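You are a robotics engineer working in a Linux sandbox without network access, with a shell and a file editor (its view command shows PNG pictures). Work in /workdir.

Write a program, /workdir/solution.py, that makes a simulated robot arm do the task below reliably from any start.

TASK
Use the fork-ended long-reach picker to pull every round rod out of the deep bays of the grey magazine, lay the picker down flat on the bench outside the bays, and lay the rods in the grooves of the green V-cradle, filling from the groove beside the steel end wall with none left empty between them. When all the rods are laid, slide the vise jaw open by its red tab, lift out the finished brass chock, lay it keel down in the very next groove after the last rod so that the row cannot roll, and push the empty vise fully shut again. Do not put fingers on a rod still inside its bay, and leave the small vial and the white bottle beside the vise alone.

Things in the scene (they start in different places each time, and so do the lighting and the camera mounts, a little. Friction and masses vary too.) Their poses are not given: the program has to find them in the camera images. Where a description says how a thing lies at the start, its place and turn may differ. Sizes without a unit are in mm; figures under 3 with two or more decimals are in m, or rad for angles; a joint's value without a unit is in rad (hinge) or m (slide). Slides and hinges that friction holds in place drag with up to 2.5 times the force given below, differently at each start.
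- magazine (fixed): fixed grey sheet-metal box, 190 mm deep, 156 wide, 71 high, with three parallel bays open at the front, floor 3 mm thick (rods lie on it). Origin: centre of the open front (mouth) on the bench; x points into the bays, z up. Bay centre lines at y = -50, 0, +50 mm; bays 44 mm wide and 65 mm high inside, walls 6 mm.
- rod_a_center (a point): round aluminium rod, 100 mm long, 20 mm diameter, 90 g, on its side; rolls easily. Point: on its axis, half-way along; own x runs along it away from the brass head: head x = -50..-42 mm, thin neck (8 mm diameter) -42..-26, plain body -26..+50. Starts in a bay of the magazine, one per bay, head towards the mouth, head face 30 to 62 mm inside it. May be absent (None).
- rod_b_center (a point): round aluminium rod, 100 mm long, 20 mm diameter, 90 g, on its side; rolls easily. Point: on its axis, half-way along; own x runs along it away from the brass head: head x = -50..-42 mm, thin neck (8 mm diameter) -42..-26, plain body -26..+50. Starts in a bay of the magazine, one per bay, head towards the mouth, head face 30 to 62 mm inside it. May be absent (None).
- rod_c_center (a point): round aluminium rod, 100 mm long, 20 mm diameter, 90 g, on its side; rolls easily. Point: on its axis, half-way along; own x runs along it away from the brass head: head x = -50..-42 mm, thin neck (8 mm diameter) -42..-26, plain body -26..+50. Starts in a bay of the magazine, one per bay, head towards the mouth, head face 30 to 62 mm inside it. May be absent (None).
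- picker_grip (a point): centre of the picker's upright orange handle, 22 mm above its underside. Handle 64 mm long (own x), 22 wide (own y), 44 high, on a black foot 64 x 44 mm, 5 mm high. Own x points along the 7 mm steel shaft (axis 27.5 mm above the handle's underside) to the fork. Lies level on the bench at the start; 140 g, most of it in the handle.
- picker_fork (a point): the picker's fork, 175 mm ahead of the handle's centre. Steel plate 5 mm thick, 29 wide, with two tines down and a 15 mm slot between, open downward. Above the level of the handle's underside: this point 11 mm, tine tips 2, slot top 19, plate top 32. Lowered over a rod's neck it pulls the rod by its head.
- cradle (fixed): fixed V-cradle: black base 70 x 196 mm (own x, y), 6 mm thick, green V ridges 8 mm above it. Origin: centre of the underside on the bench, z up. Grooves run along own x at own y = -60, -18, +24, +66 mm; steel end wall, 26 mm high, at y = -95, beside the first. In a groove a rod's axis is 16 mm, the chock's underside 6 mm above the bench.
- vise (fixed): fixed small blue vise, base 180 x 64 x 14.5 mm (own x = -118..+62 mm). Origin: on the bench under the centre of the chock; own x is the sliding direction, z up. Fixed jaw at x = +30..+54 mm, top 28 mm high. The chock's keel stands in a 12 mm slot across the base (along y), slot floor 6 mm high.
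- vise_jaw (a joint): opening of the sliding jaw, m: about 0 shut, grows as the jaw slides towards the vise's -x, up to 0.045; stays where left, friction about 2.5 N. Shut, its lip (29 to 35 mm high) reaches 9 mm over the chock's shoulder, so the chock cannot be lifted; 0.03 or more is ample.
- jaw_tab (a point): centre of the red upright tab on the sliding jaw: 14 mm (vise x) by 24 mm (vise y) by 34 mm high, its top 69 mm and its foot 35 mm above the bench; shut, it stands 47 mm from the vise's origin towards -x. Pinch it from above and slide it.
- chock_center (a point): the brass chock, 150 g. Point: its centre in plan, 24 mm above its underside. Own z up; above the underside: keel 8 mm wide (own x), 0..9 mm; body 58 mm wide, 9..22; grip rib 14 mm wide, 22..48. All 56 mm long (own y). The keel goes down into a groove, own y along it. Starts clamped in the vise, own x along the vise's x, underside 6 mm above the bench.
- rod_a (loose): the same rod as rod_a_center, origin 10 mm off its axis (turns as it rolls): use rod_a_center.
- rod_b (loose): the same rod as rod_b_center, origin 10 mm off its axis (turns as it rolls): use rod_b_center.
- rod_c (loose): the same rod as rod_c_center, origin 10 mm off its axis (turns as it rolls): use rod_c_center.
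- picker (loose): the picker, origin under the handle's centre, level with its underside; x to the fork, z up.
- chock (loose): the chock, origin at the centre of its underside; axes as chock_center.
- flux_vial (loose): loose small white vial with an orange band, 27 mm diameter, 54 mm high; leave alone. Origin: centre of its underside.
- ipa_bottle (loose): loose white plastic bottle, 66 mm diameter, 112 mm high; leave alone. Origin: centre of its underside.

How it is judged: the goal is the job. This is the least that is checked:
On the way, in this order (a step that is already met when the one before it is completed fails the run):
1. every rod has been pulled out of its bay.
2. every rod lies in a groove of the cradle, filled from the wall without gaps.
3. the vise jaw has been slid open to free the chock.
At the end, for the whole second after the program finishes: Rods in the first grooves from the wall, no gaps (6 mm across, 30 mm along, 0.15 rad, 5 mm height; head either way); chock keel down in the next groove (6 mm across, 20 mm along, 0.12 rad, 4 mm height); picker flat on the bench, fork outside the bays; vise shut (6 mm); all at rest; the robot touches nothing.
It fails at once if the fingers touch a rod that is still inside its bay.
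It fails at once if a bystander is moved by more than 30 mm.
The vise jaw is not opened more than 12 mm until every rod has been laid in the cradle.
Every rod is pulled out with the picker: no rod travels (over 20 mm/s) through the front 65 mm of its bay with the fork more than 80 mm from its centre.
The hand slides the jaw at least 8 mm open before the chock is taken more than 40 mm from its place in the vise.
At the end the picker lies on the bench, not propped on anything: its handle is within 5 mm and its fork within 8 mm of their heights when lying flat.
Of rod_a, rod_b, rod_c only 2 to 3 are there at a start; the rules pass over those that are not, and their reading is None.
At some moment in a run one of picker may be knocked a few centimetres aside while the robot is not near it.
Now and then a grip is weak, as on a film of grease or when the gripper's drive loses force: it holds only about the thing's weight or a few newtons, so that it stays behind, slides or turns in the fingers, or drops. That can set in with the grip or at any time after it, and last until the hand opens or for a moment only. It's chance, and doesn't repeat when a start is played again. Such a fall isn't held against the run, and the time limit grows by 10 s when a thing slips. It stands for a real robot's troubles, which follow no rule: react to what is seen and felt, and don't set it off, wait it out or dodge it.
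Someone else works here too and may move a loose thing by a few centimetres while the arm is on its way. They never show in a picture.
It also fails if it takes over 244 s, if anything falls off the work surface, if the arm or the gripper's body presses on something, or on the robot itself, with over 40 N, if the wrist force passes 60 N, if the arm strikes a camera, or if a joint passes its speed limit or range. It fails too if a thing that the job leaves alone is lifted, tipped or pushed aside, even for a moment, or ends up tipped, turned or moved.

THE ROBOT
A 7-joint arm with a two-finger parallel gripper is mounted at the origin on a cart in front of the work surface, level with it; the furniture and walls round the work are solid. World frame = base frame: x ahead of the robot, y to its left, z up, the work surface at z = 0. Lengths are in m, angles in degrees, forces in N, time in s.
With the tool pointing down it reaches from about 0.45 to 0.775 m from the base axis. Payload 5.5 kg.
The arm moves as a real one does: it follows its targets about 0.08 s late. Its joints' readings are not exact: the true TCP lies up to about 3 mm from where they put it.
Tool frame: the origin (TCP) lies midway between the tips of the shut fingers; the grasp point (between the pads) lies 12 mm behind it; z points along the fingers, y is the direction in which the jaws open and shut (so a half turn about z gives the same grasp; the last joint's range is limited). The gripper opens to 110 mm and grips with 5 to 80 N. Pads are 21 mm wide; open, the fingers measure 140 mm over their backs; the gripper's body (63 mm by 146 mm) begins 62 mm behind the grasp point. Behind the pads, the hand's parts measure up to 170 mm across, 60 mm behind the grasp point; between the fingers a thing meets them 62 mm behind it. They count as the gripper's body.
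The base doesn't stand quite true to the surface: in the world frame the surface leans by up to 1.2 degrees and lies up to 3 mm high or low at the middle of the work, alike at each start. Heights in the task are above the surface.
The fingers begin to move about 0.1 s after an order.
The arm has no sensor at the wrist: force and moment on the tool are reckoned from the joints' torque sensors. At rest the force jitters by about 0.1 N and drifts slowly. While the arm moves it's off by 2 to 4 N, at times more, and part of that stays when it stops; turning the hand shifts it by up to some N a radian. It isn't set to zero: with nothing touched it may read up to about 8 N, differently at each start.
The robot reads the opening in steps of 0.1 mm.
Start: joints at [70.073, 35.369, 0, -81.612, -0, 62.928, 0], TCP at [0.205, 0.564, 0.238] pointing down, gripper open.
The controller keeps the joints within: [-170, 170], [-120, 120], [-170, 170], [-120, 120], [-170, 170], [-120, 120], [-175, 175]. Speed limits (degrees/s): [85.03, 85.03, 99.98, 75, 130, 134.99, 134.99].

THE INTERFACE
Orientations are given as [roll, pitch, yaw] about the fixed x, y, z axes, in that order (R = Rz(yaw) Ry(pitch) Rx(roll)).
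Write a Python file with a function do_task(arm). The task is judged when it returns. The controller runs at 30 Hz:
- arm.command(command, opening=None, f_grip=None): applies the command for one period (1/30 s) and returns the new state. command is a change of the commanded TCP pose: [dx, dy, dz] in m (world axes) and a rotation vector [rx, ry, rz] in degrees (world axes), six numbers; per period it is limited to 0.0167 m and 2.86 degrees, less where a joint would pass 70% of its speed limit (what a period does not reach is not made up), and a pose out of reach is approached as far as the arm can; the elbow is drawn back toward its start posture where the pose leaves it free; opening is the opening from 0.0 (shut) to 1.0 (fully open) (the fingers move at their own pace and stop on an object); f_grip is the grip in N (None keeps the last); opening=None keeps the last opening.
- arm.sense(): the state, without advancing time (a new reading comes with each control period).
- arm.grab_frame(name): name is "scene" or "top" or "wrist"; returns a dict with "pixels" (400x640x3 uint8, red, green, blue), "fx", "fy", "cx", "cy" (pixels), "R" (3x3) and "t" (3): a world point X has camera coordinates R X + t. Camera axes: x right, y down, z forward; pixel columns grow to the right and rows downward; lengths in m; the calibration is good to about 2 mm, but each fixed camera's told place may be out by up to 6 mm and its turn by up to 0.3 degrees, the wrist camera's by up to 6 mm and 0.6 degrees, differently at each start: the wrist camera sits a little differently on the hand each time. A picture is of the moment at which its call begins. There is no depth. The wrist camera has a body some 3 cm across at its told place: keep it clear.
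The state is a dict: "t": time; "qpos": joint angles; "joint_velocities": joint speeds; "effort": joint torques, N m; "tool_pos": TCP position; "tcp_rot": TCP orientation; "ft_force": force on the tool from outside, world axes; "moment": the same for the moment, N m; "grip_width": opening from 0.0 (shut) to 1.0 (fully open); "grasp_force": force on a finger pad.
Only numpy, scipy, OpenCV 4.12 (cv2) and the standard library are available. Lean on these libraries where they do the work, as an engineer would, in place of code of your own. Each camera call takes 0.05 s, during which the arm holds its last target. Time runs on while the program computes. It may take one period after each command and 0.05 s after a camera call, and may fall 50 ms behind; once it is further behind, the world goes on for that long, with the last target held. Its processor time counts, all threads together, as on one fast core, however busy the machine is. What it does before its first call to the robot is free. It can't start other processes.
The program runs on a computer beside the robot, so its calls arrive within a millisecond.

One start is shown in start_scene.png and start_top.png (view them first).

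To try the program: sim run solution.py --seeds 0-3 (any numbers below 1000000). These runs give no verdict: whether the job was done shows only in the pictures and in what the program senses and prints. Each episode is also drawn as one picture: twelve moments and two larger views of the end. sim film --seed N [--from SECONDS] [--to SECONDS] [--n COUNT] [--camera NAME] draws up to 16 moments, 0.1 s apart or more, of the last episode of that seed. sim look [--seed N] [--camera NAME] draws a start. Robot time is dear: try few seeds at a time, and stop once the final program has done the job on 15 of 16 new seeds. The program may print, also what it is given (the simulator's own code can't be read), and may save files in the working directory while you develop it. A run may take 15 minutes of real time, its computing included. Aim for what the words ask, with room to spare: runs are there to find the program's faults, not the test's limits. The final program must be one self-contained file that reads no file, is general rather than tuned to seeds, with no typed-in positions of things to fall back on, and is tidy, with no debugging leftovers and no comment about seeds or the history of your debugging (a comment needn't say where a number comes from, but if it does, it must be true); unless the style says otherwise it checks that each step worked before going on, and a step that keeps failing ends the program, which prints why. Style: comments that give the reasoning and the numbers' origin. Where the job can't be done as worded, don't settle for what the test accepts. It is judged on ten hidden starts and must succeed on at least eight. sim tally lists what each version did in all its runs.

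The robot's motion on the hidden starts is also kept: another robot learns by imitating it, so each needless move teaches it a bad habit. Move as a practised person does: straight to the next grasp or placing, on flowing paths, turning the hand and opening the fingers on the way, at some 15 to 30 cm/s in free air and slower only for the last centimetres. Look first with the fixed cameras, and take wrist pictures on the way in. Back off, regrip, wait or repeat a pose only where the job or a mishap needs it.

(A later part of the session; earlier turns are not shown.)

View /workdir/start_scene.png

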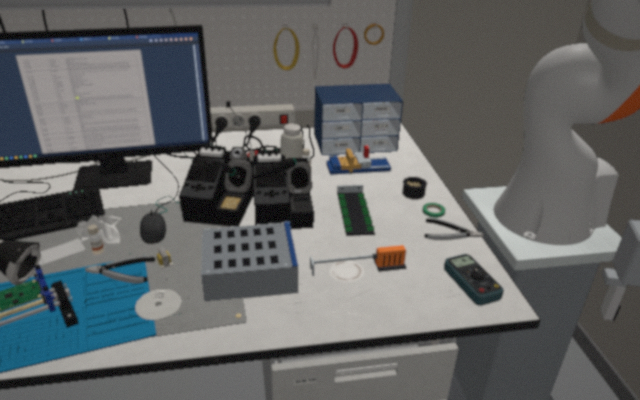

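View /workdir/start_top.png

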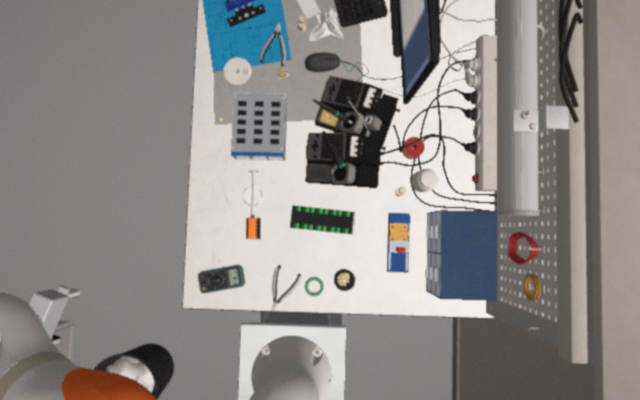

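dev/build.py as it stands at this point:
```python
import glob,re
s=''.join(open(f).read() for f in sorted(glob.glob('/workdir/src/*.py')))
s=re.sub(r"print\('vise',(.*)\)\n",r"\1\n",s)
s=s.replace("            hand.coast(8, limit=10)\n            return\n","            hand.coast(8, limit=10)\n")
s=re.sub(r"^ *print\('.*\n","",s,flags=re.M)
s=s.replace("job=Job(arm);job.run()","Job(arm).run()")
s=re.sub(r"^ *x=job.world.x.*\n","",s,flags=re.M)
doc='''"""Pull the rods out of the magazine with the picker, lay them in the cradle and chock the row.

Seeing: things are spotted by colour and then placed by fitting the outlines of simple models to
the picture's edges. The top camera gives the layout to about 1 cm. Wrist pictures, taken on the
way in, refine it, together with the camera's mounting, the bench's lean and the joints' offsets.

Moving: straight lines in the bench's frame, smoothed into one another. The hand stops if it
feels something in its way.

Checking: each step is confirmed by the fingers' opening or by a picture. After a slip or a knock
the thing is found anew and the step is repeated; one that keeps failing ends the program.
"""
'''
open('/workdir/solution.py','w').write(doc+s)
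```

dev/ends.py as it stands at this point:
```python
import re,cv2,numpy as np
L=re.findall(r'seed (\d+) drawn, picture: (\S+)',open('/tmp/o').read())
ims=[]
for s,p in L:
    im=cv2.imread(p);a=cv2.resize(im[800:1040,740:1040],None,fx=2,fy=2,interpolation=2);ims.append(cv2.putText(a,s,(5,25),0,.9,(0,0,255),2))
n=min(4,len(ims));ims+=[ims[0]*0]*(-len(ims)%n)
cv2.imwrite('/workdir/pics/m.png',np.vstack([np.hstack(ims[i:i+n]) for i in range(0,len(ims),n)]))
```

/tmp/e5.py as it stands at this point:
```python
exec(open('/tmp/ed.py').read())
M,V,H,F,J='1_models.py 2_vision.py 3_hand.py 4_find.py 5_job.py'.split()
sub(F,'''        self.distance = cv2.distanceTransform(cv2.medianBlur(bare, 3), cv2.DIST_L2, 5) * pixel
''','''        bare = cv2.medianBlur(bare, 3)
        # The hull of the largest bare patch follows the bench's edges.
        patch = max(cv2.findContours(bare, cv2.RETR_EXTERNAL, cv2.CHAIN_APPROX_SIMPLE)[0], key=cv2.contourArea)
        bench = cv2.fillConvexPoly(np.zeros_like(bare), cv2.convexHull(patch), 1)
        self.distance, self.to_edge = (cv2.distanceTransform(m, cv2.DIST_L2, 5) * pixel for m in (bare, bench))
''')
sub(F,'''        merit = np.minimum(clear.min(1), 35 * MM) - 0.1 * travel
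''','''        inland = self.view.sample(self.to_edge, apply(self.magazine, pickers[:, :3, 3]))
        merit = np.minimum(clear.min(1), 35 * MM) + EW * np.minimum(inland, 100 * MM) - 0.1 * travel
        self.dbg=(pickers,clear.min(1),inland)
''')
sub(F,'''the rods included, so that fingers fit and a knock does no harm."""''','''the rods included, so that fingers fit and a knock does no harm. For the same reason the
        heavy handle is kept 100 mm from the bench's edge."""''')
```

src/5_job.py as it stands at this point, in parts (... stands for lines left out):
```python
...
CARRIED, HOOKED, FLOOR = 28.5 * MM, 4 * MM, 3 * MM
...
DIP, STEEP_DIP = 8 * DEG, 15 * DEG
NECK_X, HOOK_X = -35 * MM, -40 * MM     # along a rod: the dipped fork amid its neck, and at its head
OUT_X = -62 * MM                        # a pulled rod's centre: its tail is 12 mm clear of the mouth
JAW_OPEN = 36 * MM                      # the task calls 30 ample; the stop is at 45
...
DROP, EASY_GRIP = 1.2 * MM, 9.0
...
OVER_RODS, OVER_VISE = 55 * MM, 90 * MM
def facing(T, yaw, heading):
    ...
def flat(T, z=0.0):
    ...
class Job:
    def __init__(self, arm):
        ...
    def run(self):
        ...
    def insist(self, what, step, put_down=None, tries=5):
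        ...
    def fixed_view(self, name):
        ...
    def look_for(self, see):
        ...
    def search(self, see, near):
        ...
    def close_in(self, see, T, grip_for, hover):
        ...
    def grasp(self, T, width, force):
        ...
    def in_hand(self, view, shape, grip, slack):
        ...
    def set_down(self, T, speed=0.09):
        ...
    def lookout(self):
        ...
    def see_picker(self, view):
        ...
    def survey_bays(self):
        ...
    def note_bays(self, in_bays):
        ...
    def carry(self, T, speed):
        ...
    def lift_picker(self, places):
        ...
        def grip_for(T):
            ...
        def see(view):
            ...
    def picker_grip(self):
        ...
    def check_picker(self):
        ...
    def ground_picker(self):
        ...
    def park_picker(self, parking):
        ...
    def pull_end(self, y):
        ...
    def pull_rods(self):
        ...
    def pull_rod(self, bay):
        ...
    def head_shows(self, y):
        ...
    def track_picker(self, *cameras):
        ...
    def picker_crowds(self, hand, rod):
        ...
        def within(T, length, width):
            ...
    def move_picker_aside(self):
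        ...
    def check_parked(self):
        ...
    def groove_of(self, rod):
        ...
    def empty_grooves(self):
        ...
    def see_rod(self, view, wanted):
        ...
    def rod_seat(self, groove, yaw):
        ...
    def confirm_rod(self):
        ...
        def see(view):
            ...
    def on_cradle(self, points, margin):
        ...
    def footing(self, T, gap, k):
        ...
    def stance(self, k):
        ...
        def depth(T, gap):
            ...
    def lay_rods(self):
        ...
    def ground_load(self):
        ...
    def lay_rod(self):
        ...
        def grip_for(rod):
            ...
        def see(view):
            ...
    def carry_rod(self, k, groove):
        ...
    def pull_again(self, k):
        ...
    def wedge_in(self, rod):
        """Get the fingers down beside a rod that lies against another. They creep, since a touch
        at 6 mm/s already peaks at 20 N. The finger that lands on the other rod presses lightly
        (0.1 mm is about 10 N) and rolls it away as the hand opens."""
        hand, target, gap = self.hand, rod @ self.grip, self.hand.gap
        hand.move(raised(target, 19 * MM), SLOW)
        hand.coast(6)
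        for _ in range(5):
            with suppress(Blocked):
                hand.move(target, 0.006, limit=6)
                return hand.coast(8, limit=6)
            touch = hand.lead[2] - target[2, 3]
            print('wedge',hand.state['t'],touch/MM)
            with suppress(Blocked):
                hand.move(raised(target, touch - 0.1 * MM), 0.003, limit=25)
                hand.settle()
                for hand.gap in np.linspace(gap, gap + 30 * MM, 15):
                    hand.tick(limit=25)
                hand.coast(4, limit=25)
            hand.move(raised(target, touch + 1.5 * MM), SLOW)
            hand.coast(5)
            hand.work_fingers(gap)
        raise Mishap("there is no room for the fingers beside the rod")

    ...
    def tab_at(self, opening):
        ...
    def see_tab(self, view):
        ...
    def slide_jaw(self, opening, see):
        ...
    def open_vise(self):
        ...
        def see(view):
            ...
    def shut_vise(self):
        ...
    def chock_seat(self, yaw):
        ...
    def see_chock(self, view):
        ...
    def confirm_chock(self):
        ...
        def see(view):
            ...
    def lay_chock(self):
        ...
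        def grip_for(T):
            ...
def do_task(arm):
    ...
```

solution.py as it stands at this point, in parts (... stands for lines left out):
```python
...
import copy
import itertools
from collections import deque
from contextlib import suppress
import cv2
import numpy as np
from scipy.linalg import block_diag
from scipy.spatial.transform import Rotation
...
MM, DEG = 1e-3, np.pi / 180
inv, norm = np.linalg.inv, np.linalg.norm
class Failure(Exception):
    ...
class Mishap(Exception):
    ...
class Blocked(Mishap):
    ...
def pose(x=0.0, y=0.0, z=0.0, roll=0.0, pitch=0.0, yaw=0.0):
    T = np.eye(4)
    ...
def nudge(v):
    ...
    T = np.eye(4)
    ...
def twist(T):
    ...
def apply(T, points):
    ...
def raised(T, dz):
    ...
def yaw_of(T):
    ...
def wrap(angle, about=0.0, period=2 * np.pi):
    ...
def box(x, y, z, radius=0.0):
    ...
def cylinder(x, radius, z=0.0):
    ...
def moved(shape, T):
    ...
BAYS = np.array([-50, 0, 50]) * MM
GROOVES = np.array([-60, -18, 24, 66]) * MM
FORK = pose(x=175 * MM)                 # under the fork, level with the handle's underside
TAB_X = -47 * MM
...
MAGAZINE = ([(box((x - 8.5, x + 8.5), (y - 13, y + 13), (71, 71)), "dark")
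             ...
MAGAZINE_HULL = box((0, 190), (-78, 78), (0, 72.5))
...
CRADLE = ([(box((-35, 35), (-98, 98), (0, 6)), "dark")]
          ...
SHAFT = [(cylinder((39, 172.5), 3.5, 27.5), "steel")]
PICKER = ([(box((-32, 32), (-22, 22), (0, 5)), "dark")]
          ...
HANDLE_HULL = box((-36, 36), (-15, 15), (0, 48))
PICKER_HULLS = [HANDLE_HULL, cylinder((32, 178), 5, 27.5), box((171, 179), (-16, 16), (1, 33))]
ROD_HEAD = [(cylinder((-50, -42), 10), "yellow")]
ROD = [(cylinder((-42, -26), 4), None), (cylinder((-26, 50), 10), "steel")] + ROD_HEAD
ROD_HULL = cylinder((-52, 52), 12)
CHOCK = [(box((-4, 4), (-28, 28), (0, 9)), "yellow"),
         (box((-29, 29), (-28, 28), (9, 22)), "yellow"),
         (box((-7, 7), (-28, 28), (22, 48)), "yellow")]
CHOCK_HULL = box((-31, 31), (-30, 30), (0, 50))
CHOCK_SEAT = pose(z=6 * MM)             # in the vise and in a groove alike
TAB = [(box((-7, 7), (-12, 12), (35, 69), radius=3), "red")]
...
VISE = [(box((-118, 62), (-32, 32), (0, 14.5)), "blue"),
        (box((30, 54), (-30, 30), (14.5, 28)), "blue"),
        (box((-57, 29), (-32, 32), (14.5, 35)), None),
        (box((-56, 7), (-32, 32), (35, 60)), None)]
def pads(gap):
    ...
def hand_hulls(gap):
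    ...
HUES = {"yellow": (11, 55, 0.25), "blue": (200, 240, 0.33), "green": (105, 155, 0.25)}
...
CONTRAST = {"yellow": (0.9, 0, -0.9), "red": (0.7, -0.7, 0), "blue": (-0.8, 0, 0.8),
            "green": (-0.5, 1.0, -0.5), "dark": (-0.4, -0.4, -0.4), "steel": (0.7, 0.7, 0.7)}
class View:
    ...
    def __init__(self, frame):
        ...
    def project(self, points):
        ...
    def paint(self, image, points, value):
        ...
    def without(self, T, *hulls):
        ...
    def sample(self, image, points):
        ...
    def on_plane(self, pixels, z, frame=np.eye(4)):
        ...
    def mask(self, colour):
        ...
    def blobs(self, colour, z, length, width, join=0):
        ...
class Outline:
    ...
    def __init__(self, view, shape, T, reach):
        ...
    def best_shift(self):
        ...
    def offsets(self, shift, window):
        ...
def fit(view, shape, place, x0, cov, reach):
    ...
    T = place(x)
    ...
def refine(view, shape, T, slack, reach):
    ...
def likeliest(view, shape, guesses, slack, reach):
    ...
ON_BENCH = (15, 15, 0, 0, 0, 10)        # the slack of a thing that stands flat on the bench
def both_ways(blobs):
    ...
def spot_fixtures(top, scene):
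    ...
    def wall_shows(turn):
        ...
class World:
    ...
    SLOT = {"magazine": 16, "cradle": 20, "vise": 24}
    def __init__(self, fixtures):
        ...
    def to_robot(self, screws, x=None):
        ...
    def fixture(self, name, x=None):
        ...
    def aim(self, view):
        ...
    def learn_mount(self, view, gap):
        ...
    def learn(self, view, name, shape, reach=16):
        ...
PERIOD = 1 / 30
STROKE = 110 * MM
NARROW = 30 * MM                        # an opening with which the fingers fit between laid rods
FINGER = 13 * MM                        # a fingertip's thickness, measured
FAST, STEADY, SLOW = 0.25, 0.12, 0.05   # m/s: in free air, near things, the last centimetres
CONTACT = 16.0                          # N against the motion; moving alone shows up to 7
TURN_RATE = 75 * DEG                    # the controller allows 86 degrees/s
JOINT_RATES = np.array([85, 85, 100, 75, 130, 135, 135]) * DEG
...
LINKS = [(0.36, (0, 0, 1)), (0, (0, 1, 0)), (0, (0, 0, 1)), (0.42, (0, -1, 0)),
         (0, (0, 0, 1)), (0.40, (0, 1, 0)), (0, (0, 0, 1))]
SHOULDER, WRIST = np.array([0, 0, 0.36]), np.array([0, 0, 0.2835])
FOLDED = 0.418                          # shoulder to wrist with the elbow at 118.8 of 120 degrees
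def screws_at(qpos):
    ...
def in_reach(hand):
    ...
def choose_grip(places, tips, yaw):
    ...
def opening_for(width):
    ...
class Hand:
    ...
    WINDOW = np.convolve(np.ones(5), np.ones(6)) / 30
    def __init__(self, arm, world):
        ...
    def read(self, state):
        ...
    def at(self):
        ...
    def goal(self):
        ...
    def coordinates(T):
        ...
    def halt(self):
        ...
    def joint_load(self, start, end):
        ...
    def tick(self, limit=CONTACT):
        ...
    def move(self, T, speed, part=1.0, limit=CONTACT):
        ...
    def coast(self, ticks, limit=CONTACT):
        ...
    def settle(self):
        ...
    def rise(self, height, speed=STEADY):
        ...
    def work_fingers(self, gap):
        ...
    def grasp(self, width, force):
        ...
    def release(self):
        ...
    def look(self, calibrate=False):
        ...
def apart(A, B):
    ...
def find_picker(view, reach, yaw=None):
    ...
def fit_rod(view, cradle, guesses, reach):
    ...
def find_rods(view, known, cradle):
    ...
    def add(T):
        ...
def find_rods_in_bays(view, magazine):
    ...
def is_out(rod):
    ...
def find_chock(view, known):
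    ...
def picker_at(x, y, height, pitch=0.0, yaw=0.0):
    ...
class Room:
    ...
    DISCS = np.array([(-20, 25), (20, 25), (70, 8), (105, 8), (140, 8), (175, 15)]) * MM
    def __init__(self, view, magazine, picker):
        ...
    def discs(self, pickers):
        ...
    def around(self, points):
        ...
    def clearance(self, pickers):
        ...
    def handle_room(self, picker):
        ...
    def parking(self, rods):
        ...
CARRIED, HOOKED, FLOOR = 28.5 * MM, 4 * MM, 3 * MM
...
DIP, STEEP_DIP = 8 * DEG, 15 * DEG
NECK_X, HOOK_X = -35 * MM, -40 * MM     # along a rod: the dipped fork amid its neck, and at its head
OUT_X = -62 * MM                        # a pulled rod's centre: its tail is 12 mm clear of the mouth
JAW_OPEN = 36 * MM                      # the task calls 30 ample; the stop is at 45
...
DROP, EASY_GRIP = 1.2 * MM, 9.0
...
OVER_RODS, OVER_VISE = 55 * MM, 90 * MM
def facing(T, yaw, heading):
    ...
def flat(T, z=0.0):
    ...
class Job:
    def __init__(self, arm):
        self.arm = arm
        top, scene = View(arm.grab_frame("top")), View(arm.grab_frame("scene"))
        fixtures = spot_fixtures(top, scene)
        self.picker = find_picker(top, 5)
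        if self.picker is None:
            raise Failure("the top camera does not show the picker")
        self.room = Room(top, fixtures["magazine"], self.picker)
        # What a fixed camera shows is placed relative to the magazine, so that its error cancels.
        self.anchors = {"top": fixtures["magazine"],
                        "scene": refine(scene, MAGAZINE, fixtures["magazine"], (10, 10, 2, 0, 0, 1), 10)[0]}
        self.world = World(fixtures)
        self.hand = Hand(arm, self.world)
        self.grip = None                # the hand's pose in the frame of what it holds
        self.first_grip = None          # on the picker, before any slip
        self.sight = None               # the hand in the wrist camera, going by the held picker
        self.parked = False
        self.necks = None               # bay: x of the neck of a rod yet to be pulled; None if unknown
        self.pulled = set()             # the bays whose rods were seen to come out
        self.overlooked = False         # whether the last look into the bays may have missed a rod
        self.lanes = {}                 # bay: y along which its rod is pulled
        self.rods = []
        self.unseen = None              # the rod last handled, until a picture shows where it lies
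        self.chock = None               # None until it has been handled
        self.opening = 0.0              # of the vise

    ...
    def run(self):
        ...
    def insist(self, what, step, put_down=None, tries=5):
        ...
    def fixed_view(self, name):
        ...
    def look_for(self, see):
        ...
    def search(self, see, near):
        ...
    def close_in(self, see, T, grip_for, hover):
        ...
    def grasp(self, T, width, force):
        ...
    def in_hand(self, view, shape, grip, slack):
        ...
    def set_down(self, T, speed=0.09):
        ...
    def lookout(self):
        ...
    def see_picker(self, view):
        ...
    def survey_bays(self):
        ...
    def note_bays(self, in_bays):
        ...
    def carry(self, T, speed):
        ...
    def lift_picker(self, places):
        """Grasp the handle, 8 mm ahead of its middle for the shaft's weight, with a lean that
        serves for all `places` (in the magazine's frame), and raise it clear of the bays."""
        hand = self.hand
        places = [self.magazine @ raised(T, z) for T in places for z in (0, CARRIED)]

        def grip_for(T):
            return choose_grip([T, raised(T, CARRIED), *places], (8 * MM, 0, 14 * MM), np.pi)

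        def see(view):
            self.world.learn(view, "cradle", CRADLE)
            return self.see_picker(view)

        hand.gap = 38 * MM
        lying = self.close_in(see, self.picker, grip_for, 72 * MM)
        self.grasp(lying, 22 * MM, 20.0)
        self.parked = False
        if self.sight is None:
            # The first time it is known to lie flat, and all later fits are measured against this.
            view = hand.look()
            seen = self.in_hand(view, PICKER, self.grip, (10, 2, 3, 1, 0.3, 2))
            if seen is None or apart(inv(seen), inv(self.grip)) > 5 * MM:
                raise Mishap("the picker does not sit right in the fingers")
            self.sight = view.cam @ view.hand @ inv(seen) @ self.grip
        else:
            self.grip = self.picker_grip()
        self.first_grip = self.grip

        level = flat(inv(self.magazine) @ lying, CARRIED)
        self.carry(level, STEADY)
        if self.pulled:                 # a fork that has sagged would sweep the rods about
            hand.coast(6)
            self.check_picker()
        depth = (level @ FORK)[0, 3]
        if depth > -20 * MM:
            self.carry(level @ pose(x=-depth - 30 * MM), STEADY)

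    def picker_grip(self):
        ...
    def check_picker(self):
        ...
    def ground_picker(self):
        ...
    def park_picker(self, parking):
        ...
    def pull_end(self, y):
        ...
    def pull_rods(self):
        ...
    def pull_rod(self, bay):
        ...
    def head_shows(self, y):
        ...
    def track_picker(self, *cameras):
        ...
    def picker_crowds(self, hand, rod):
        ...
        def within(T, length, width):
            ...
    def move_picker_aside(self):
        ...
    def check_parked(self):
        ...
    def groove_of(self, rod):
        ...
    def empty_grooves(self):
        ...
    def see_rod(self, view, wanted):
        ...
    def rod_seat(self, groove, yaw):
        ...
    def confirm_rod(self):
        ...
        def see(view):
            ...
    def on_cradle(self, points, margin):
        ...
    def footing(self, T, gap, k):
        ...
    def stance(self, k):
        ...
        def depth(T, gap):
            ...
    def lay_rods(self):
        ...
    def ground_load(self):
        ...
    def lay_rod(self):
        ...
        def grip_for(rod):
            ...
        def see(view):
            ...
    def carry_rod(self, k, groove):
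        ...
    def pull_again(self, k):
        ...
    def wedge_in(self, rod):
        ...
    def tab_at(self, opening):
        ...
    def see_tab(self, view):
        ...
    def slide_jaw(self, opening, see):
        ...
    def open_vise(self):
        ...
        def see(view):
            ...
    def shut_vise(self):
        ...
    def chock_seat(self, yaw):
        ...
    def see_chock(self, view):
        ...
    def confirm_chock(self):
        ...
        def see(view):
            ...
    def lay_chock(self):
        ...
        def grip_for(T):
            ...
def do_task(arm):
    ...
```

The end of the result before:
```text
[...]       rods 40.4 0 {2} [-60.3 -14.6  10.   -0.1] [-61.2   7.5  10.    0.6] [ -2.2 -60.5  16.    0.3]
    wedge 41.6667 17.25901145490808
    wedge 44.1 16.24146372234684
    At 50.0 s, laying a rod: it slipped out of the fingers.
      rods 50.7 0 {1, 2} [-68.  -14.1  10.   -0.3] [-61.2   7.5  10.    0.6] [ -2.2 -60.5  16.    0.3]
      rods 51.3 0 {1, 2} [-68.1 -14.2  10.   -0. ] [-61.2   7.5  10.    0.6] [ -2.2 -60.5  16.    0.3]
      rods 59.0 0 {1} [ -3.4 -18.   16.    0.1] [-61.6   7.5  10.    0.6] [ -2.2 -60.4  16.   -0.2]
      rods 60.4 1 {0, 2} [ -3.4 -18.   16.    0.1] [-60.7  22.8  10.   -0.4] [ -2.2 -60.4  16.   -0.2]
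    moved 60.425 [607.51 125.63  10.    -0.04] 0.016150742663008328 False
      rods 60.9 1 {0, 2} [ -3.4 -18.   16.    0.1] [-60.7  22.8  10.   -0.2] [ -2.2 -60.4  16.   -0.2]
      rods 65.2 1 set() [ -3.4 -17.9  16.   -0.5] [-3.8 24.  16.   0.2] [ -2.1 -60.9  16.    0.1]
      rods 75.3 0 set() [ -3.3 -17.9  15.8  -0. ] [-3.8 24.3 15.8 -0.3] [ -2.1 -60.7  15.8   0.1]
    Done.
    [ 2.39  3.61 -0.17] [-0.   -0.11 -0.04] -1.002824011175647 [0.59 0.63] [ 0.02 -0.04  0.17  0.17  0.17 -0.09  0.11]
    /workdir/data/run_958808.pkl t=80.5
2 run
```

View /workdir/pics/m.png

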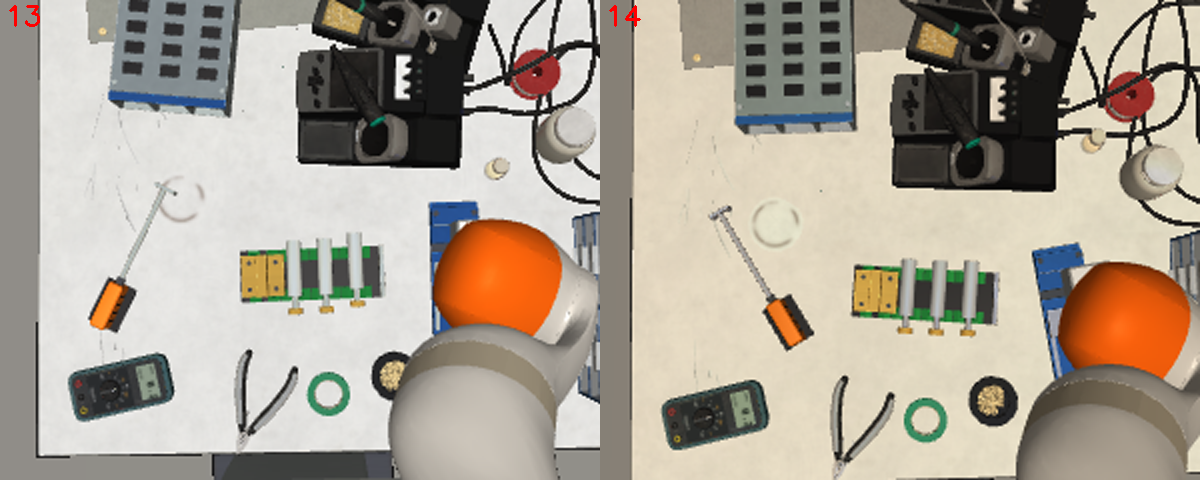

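```bash
cd /workdir; cat > /tmp/e8.py <<'E'
exec(open('/tmp/ed.py').read())
J='5_job.py'
sub(J,'''                for hand.gap in np.linspace(gap, gap + 30 * MM, 15):
''','''                for spread in np.linspace(0, 30 * MM, 15):
                    hand.gap = gap + spread
''')
sub(J,'''        self.parked = False
        self.necks''','''        self.parked = False             # whether the picker has been laid aside
        self.necks''')
sub(J,'''        self.rods = []
''','''        self.rods = []                  # the poses of the rods, once pulled
''')
E
python3 /tmp/e8.py; python3 dev/build.py; awk 'length>110' solution.py; sed -n '/def ground_picker/,/def pull_end/p;/def wedge_in/,$p' solution.py; sim run solution.py --seeds 100-103 > /tmp/o; cp /tmp/o /tmp/f1; cut -c1-250 /tmp/o; python3 dev/ends.py
```

View /workdir/pics/m.png

```text
    def ground_picker(self):
        """Put the picker down as near as there is room, keeping to its own line."""
        here = inv(self.magazine) @ self.hand.goal @ inv(self.grip)
        spots = [flat(here) @ pose(x=x * MM) for x in sorted(range(-40, 61, 10), key=abs)]
        spot = max(spots, key=lambda T: min(self.room.handle_room(T), 5 * MM))
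        here[:2, 3] = spot[:2, 3]
        self.picker = self.magazine @ spot
        self.carry(here, 0.08)
        self.set_down(self.picker, SLOW)

    def park_picker(self, parking):
        self.carry(raised(parking, CARRIED), 0.18)
        self.picker = self.magazine @ parking
        self.check_picker()
        self.set_down(self.picker)
        self.hand.release()
        self.parked = True
        self.hand.rise(OVER_RODS + 5 * MM)

    def pull_end(self, y):
    def wedge_in(self, rod):
        """Get the fingers down beside a rod that lies against another. They creep, since a touch
        at 6 mm/s already peaks at 20 N. The finger that lands on the other rod presses lightly
        (0.1 mm is about 10 N) and rolls it away as the hand opens."""
        hand, target, gap = self.hand, rod @ self.grip, self.hand.gap
        hand.move(raised(target, 19 * MM), SLOW)
        hand.coast(6)
        for _ in range(5):
            with suppress(Blocked):
                hand.move(target, 0.006, limit=6)
                return hand.coast(8, limit=6)
            touch = hand.lead[2] - target[2, 3]
            with suppress(Blocked):
                hand.move(raised(target, touch - 0.1 * MM), 0.003, limit=25)
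                hand.settle()
                for spread in np.linspace(0, 30 * MM, 15):
                    hand.gap = gap + spread
                    hand.tick(limit=25)
                hand.coast(4, limit=25)
            hand.move(raised(target, touch + 1.5 * MM), SLOW)
            hand.coast(5)
            hand.work_fingers(gap)
        raise Mishap("there is no room for the fingers beside the rod")

    # ----------------------------------------------------------------------- the vise and the chock

    def tab_at(self, opening):
        return self.vise @ pose(x=TAB_X - opening)

    def see_tab(self, view):
        """The tab's pose or None; also notes the jaw's opening."""
        guesses = [self.tab_at(opening * MM) for opening in range(0, 46, 9)]
        T, share = likeliest(view, TAB, guesses, (10, 1.5, 1, 0, 0, 0), 12)
        if share < 0.6:
            return None
        self.opening = TAB_X - (inv(self.vise) @ T)[0, 3]
        return self.tab_at(self.opening)

    def slide_jaw(self, opening, see):
        """Pinch the tab fore and aft, so that the pads push it and need no friction. The fingers
        give way at about twice their grip: above the jaw's 6 N of drag, and gentle at its stop."""
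        hand = self.hand
        ends = [raised(self.tab_at(end), z) for end in (0, JAW_OPEN) for z in (0, 30 * MM)]
        grip = choose_grip(ends, (0, 0, 50 * MM), facing(self.vise, np.pi / 2, -np.pi / 2))
        hand.gap = NARROW
        self.grasp(self.close_in(see, self.tab_at(self.opening), lambda T: grip, 56 * MM), 14 * MM, EASY_GRIP)
        hand.move(self.tab_at(max(opening, 3 * MM)) @ grip, 0.07, limit=25)
        with suppress(Blocked):         # the stop; the next picture shows whether it was
            hand.move(self.tab_at(opening) @ grip, 0.02, limit=14)
            hand.coast(8, limit=14)
        self.opening = opening
        hand.release()
        hand.rise(OVER_VISE)
        if self.look_for(self.see_tab) is None:
            raise Mishap("the tab is not seen")

    def open_vise(self):
        hand = self.hand
        if "vise" not in self.world.known:
            hand.rise(OVER_RODS + 15 * MM, FAST)
            yaw = facing(self.vise, np.pi / 2, -np.pi / 2)
            hand.move(self.tab_at(0) @ pose(z=OVER_VISE + 10 * MM, yaw=yaw), FAST, part=0.6)
            self.world.learn(hand.look(), "vise", VISE, 20)

        def see(view):
            self.world.learn(view, "vise", VISE)
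            return self.see_tab(view) if "vise" in self.world.known else None

        self.slide_jaw(JAW_OPEN, see)
        if self.opening < 30 * MM:
            raise Mishap(f"the jaw is only {self.opening / MM:.0f} mm open")

    def shut_vise(self):
        self.slide_jaw(-1.5 * MM, self.see_tab)     # a little past shut, to end against the stop
        if self.opening > 2.5 * MM:
            raise Mishap(f"the jaw is still {self.opening / MM:.0f} mm open")

    def chock_seat(self, yaw):
        """The chock in the groove after the last rod, held at `yaw` with the camera outward."""
        turn = facing(self.cradle, np.pi / 2 + yaw, np.pi) - yaw
        return self.cradle @ pose(y=GROOVES[len(self.rods)], yaw=turn) @ CHOCK_SEAT

    def see_chock(self, view):
        T = find_chock(view, self.chock)
        if T is not None:
            self.chock = T
        return T

    def confirm_chock(self):
        """See where the chock lies, be it laid or dropped, and say if that is in its groove. The
        limits are two thirds to three quarters of the task's."""
        def see(view):
            T = self.see_chock(view)
            if T is not None:
                self.see_rod(view.without(T, CHOCK_HULL), 0)
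            return T

        if self.look_for(see) is None:
            self.search(see, self.chock)
        T = inv(self.chock_seat(np.pi / 2)) @ self.chock
        return (np.all(np.abs(T[:3, 3]) < np.array((4, 14, 3)) * MM)
                and min(abs(T[1, 1]), T[2, 2]) > np.cos(0.09))

    def lay_chock(self):
        hand = self.hand
        if self.chock is None:
            self.chock = self.vise @ CHOCK_SEAT
        elif self.confirm_chock():
            return

        def grip_for(T):
            # The fingertips stop 5 mm over the body. At the vise the camera faces the open bench.
            yaw = facing(T, np.pi / 2, -120 * DEG)
            seat = self.chock_seat(yaw)
            return choose_grip([T, raised(T, 35 * MM), seat, raised(seat, 35 * MM)], (0, 0, 27 * MM), yaw)

        hand.gap = NARROW
        lying = self.close_in(self.see_chock, self.chock, grip_for, 63 * MM)
        self.grasp(lying, 14 * MM, 25.0)
        yaw = yaw_of(self.grip)
        try:
            # Up and 1 mm away from the fixed jaw, until the keel is 1 cm over both jaws.
            hand.move(pose(*-MM * self.vise[:2, 0]) @ flat(lying, lying[2, 3] + 39 * MM) @ self.grip, 0.10)
            hand.move(raised(self.chock_seat(yaw), 36 * MM) @ self.grip, FAST)
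            hand.coast(5)
        finally:
            self.chock = flat(hand.at @ inv(self.grip), 6 * MM)
        seen = self.in_hand(hand.look(), CHOCK, self.grip, (0.3, 6, 6, 5, 0.3, 0.3))
        along_keel = pose(yaw=np.pi / 2)
        if seen is not None and apart(inv(seen) @ along_keel, inv(self.grip) @ along_keel) > 2 * MM:
            self.grip = seen

        self.chock = self.chock_seat(yaw)
        self.set_down(self.chock)
        hand.release()
        hand.rise(OVER_VISE)
        if not self.confirm_chock():
            raise Mishap("the chock does not sit in its groove")


def do_task(arm):
    try:
        Job(arm).run()
    except (Failure, Mishap) as failure:
        print(f"Stopped: {failure}.")
    else:
        print("Done.")
seed 100: ran (45.93 s, 0.7 s of it while the program computed)
  peaks (forces smoothed over 0.04 s; joint_speed as a share of its limit): {'wrist_N': 12.14, 'joint_speed': 0.59}; upsets: ['picker knocked at 19.7 s']
  printed:
    No fixed camera shows the picker; it is taken to lie where it was last seen.
    Done.
seed 101: ran (44.13 s, 0.3 s of it while the program computed)
  peaks (forces smoothed over 0.04 s; joint_speed as a share of its limit): {'wrist_N': 7.28, 'joint_speed': 0.61}; upsets: ['picker knocked at 28.0 s']
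  printed:
    Done.
seed 102: ran (56.85 s, 0.52 s of it while the program computed)
  peaks (forces smoothed over 0.04 s; joint_speed as a share of its limit): {'wrist_N': 7.15, 'joint_speed': 0.6}; upsets: ['picker was moved 26 mm at 1.7 s', 'picker knocked at 47.9 s']
  printed:
    Done.
seed 103: ran (46.48 s, 0.38 s of it while the program computed)
  peaks (forces smoothed over 0.04 s; joint_speed as a share of its limit): {'wrist_N': 8.14, 'joint_speed': 0.59}; upsets: ['picker was moved 18 mm at 2.1 s', 'picker knocked at 30.6 s']
  printed:
    Done.
seed 100 drawn, picture: /workdir/pics/film_56_100.png
seed 101 drawn, picture: /workdir/pics/film_56_101.png
seed 102 drawn, picture: /workdir/pics/film_56_102.png
seed 103 drawn, picture: /workdir/pics/film_56_103.png
4 run
```

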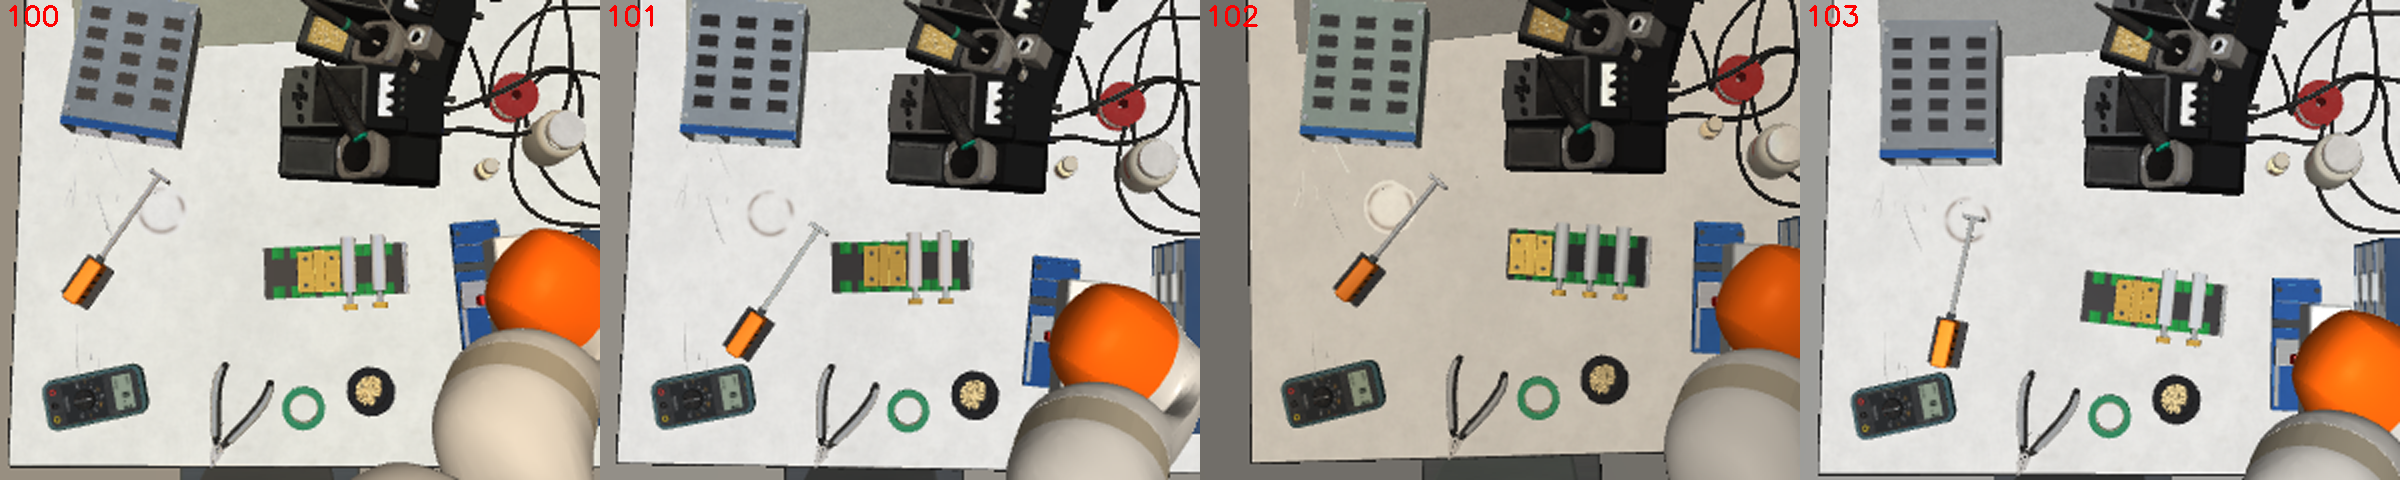

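```bash
cd /workdir; cat > dev/bays.sh <<'E'
cd /workdir; L=""; for s in "$@"; do L="$L $(sim film --seed $s --from 2.9 --to 3.3 --n 2 --camera wrist | awk '/picture/{print $2}')"; done
python3 - $L <<'P'
import sys,cv2,numpy as np
ims=[cv2.putText(cv2.imread(p)[:300,:400].copy(),p.split('_')[-1][:-4],(5,290),0,.9,(0,0,255),2) for p in sys.argv[1:]]
n=min(4,len(ims));ims+=[ims[0]*0]*(-len(ims)%n)
cv2.imwrite('/workdir/pics/b.png',np.vstack([np.hstack(ims[i:i+n]) for i in range(0,len(ims),n)]))
P
E
sh dev/bays.sh 100 101 103
```

View /workdir/pics/b.png

View /workdir/pics/film_56_100.png

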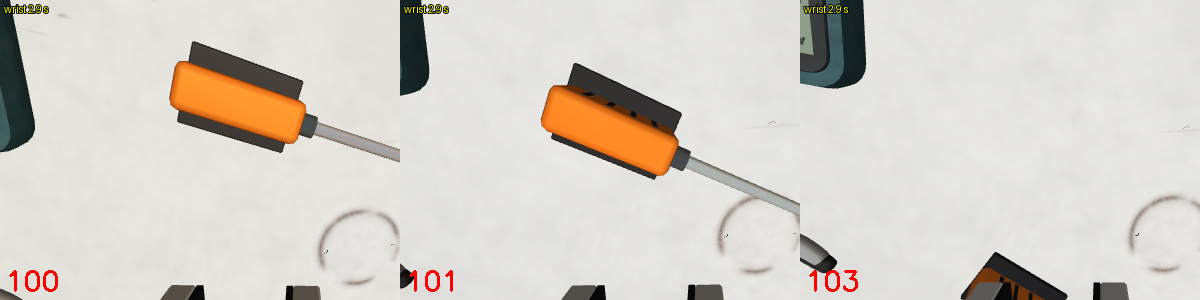

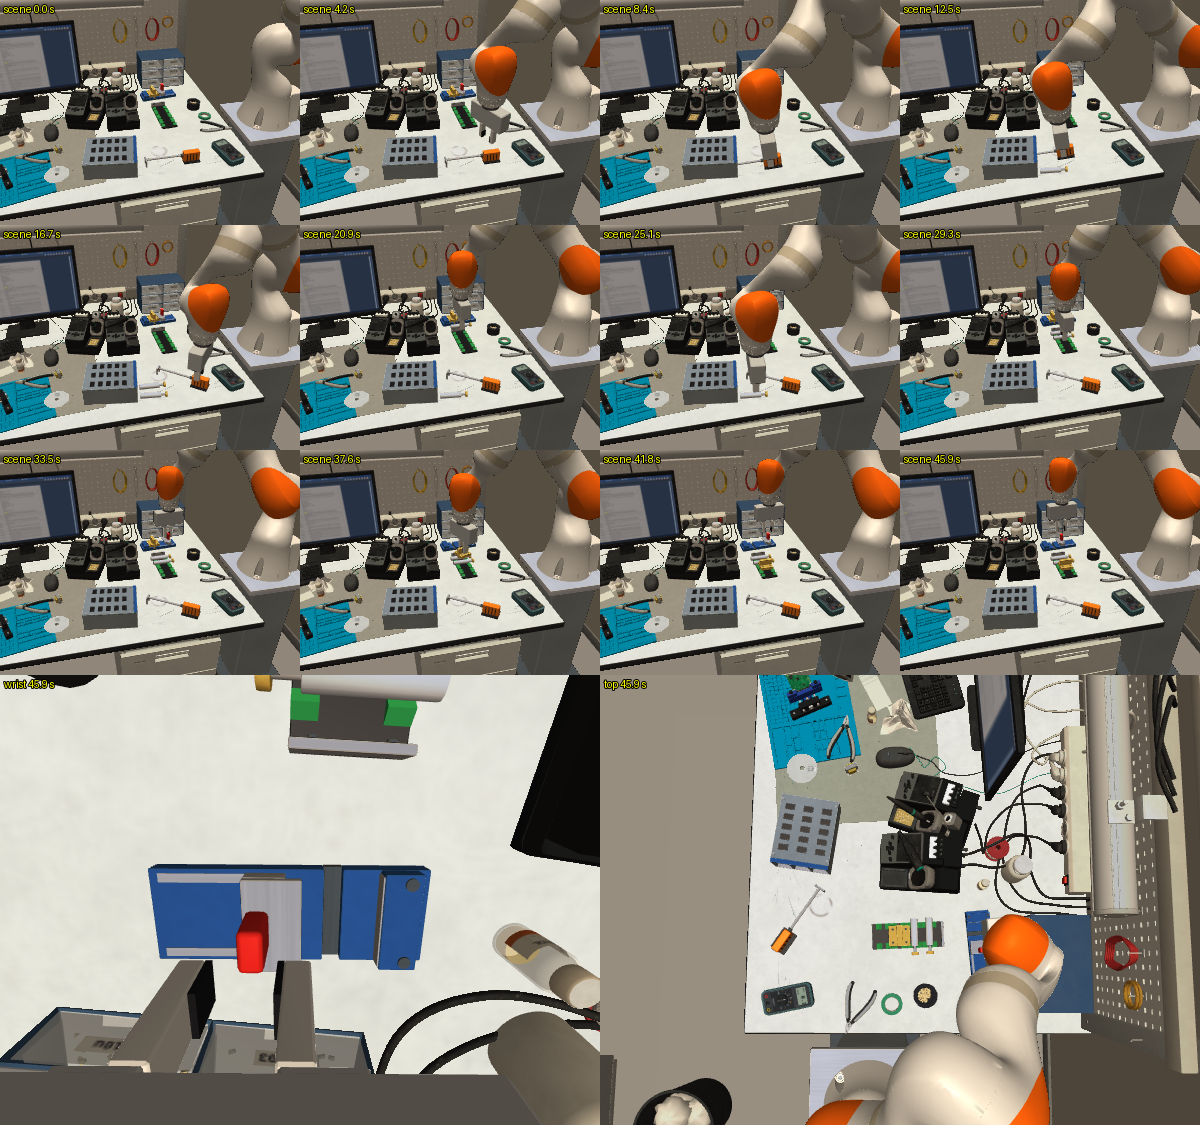

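```bash
cd /workdir; sed -i 's/cv2.imread(p)\[:300,:400\].copy()/cv2.resize((lambda a:a[:,:a.shape[1]\/\/2])(cv2.imread(p)),(480,360))/; s/(5,290)/(5,350)/' dev/bays.sh; sim run solution.py --seeds 104-109 > /tmp/o; cp /tmp/o /tmp/f2; cut -c1-250 /tmp/o | grep -v drawn; python3 dev/ends.py; sh dev/bays.sh 100 101 103 104 105 106 107 108 109
```

View /workdir/pics/m.png

View /workdir/pics/b.png

```text
seed 104: ran (56.72 s, 0.57 s of it while the program computed)
  peaks (forces smoothed over 0.04 s; joint_speed as a share of its limit): {'wrist_N': 14.02, 'joint_speed': 0.61}; upsets: ['picker knocked at 25.9 s']
  printed:
    Done.
seed 105: ran (44.93 s, 0.19 s of it while the program computed)
  peaks (forces smoothed over 0.04 s; joint_speed as a share of its limit): {'wrist_N': 9.39, 'joint_speed': 0.6}; upsets: ['picker was moved 29 mm at 1.8 s', 'picker knocked at 41.1 s']
  printed:
    Done.
seed 106: ran (45.76 s, 0.36 s of it while the program computed)
  peaks (forces smoothed over 0.04 s; joint_speed as a share of its limit): {'wrist_N': 6.86, 'joint_speed': 0.6}
  printed:
    Done.
seed 107: ran (55.16 s, 0.59 s of it while the program computed)
  peaks (forces smoothed over 0.04 s; joint_speed as a share of its limit): {'wrist_N': 7.31, 'joint_speed': 0.6}; upsets: ['picker knocked at 22.0 s']
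  printed:
    Done.
seed 108: ran (72.8 s)
  peaks (forces smoothed over 0.04 s; joint_speed as a share of its limit): {'wrist_N': 16.02, 'joint_speed': 0.61}; upsets: ['picker was moved 27 mm at 1.8 s', 'picker knocked at 33.2 s']
  printed:
    At 14.4 s, pulling out the rods: the rod has not come out.
    Done.
seed 109: ran (53.78 s, 0.09 s of it while the program computed)
  peaks (forces smoothed over 0.04 s; joint_speed as a share of its limit): {'wrist_N': 9.24, 'joint_speed': 0.61}
  printed:
    Done.
6 run
```

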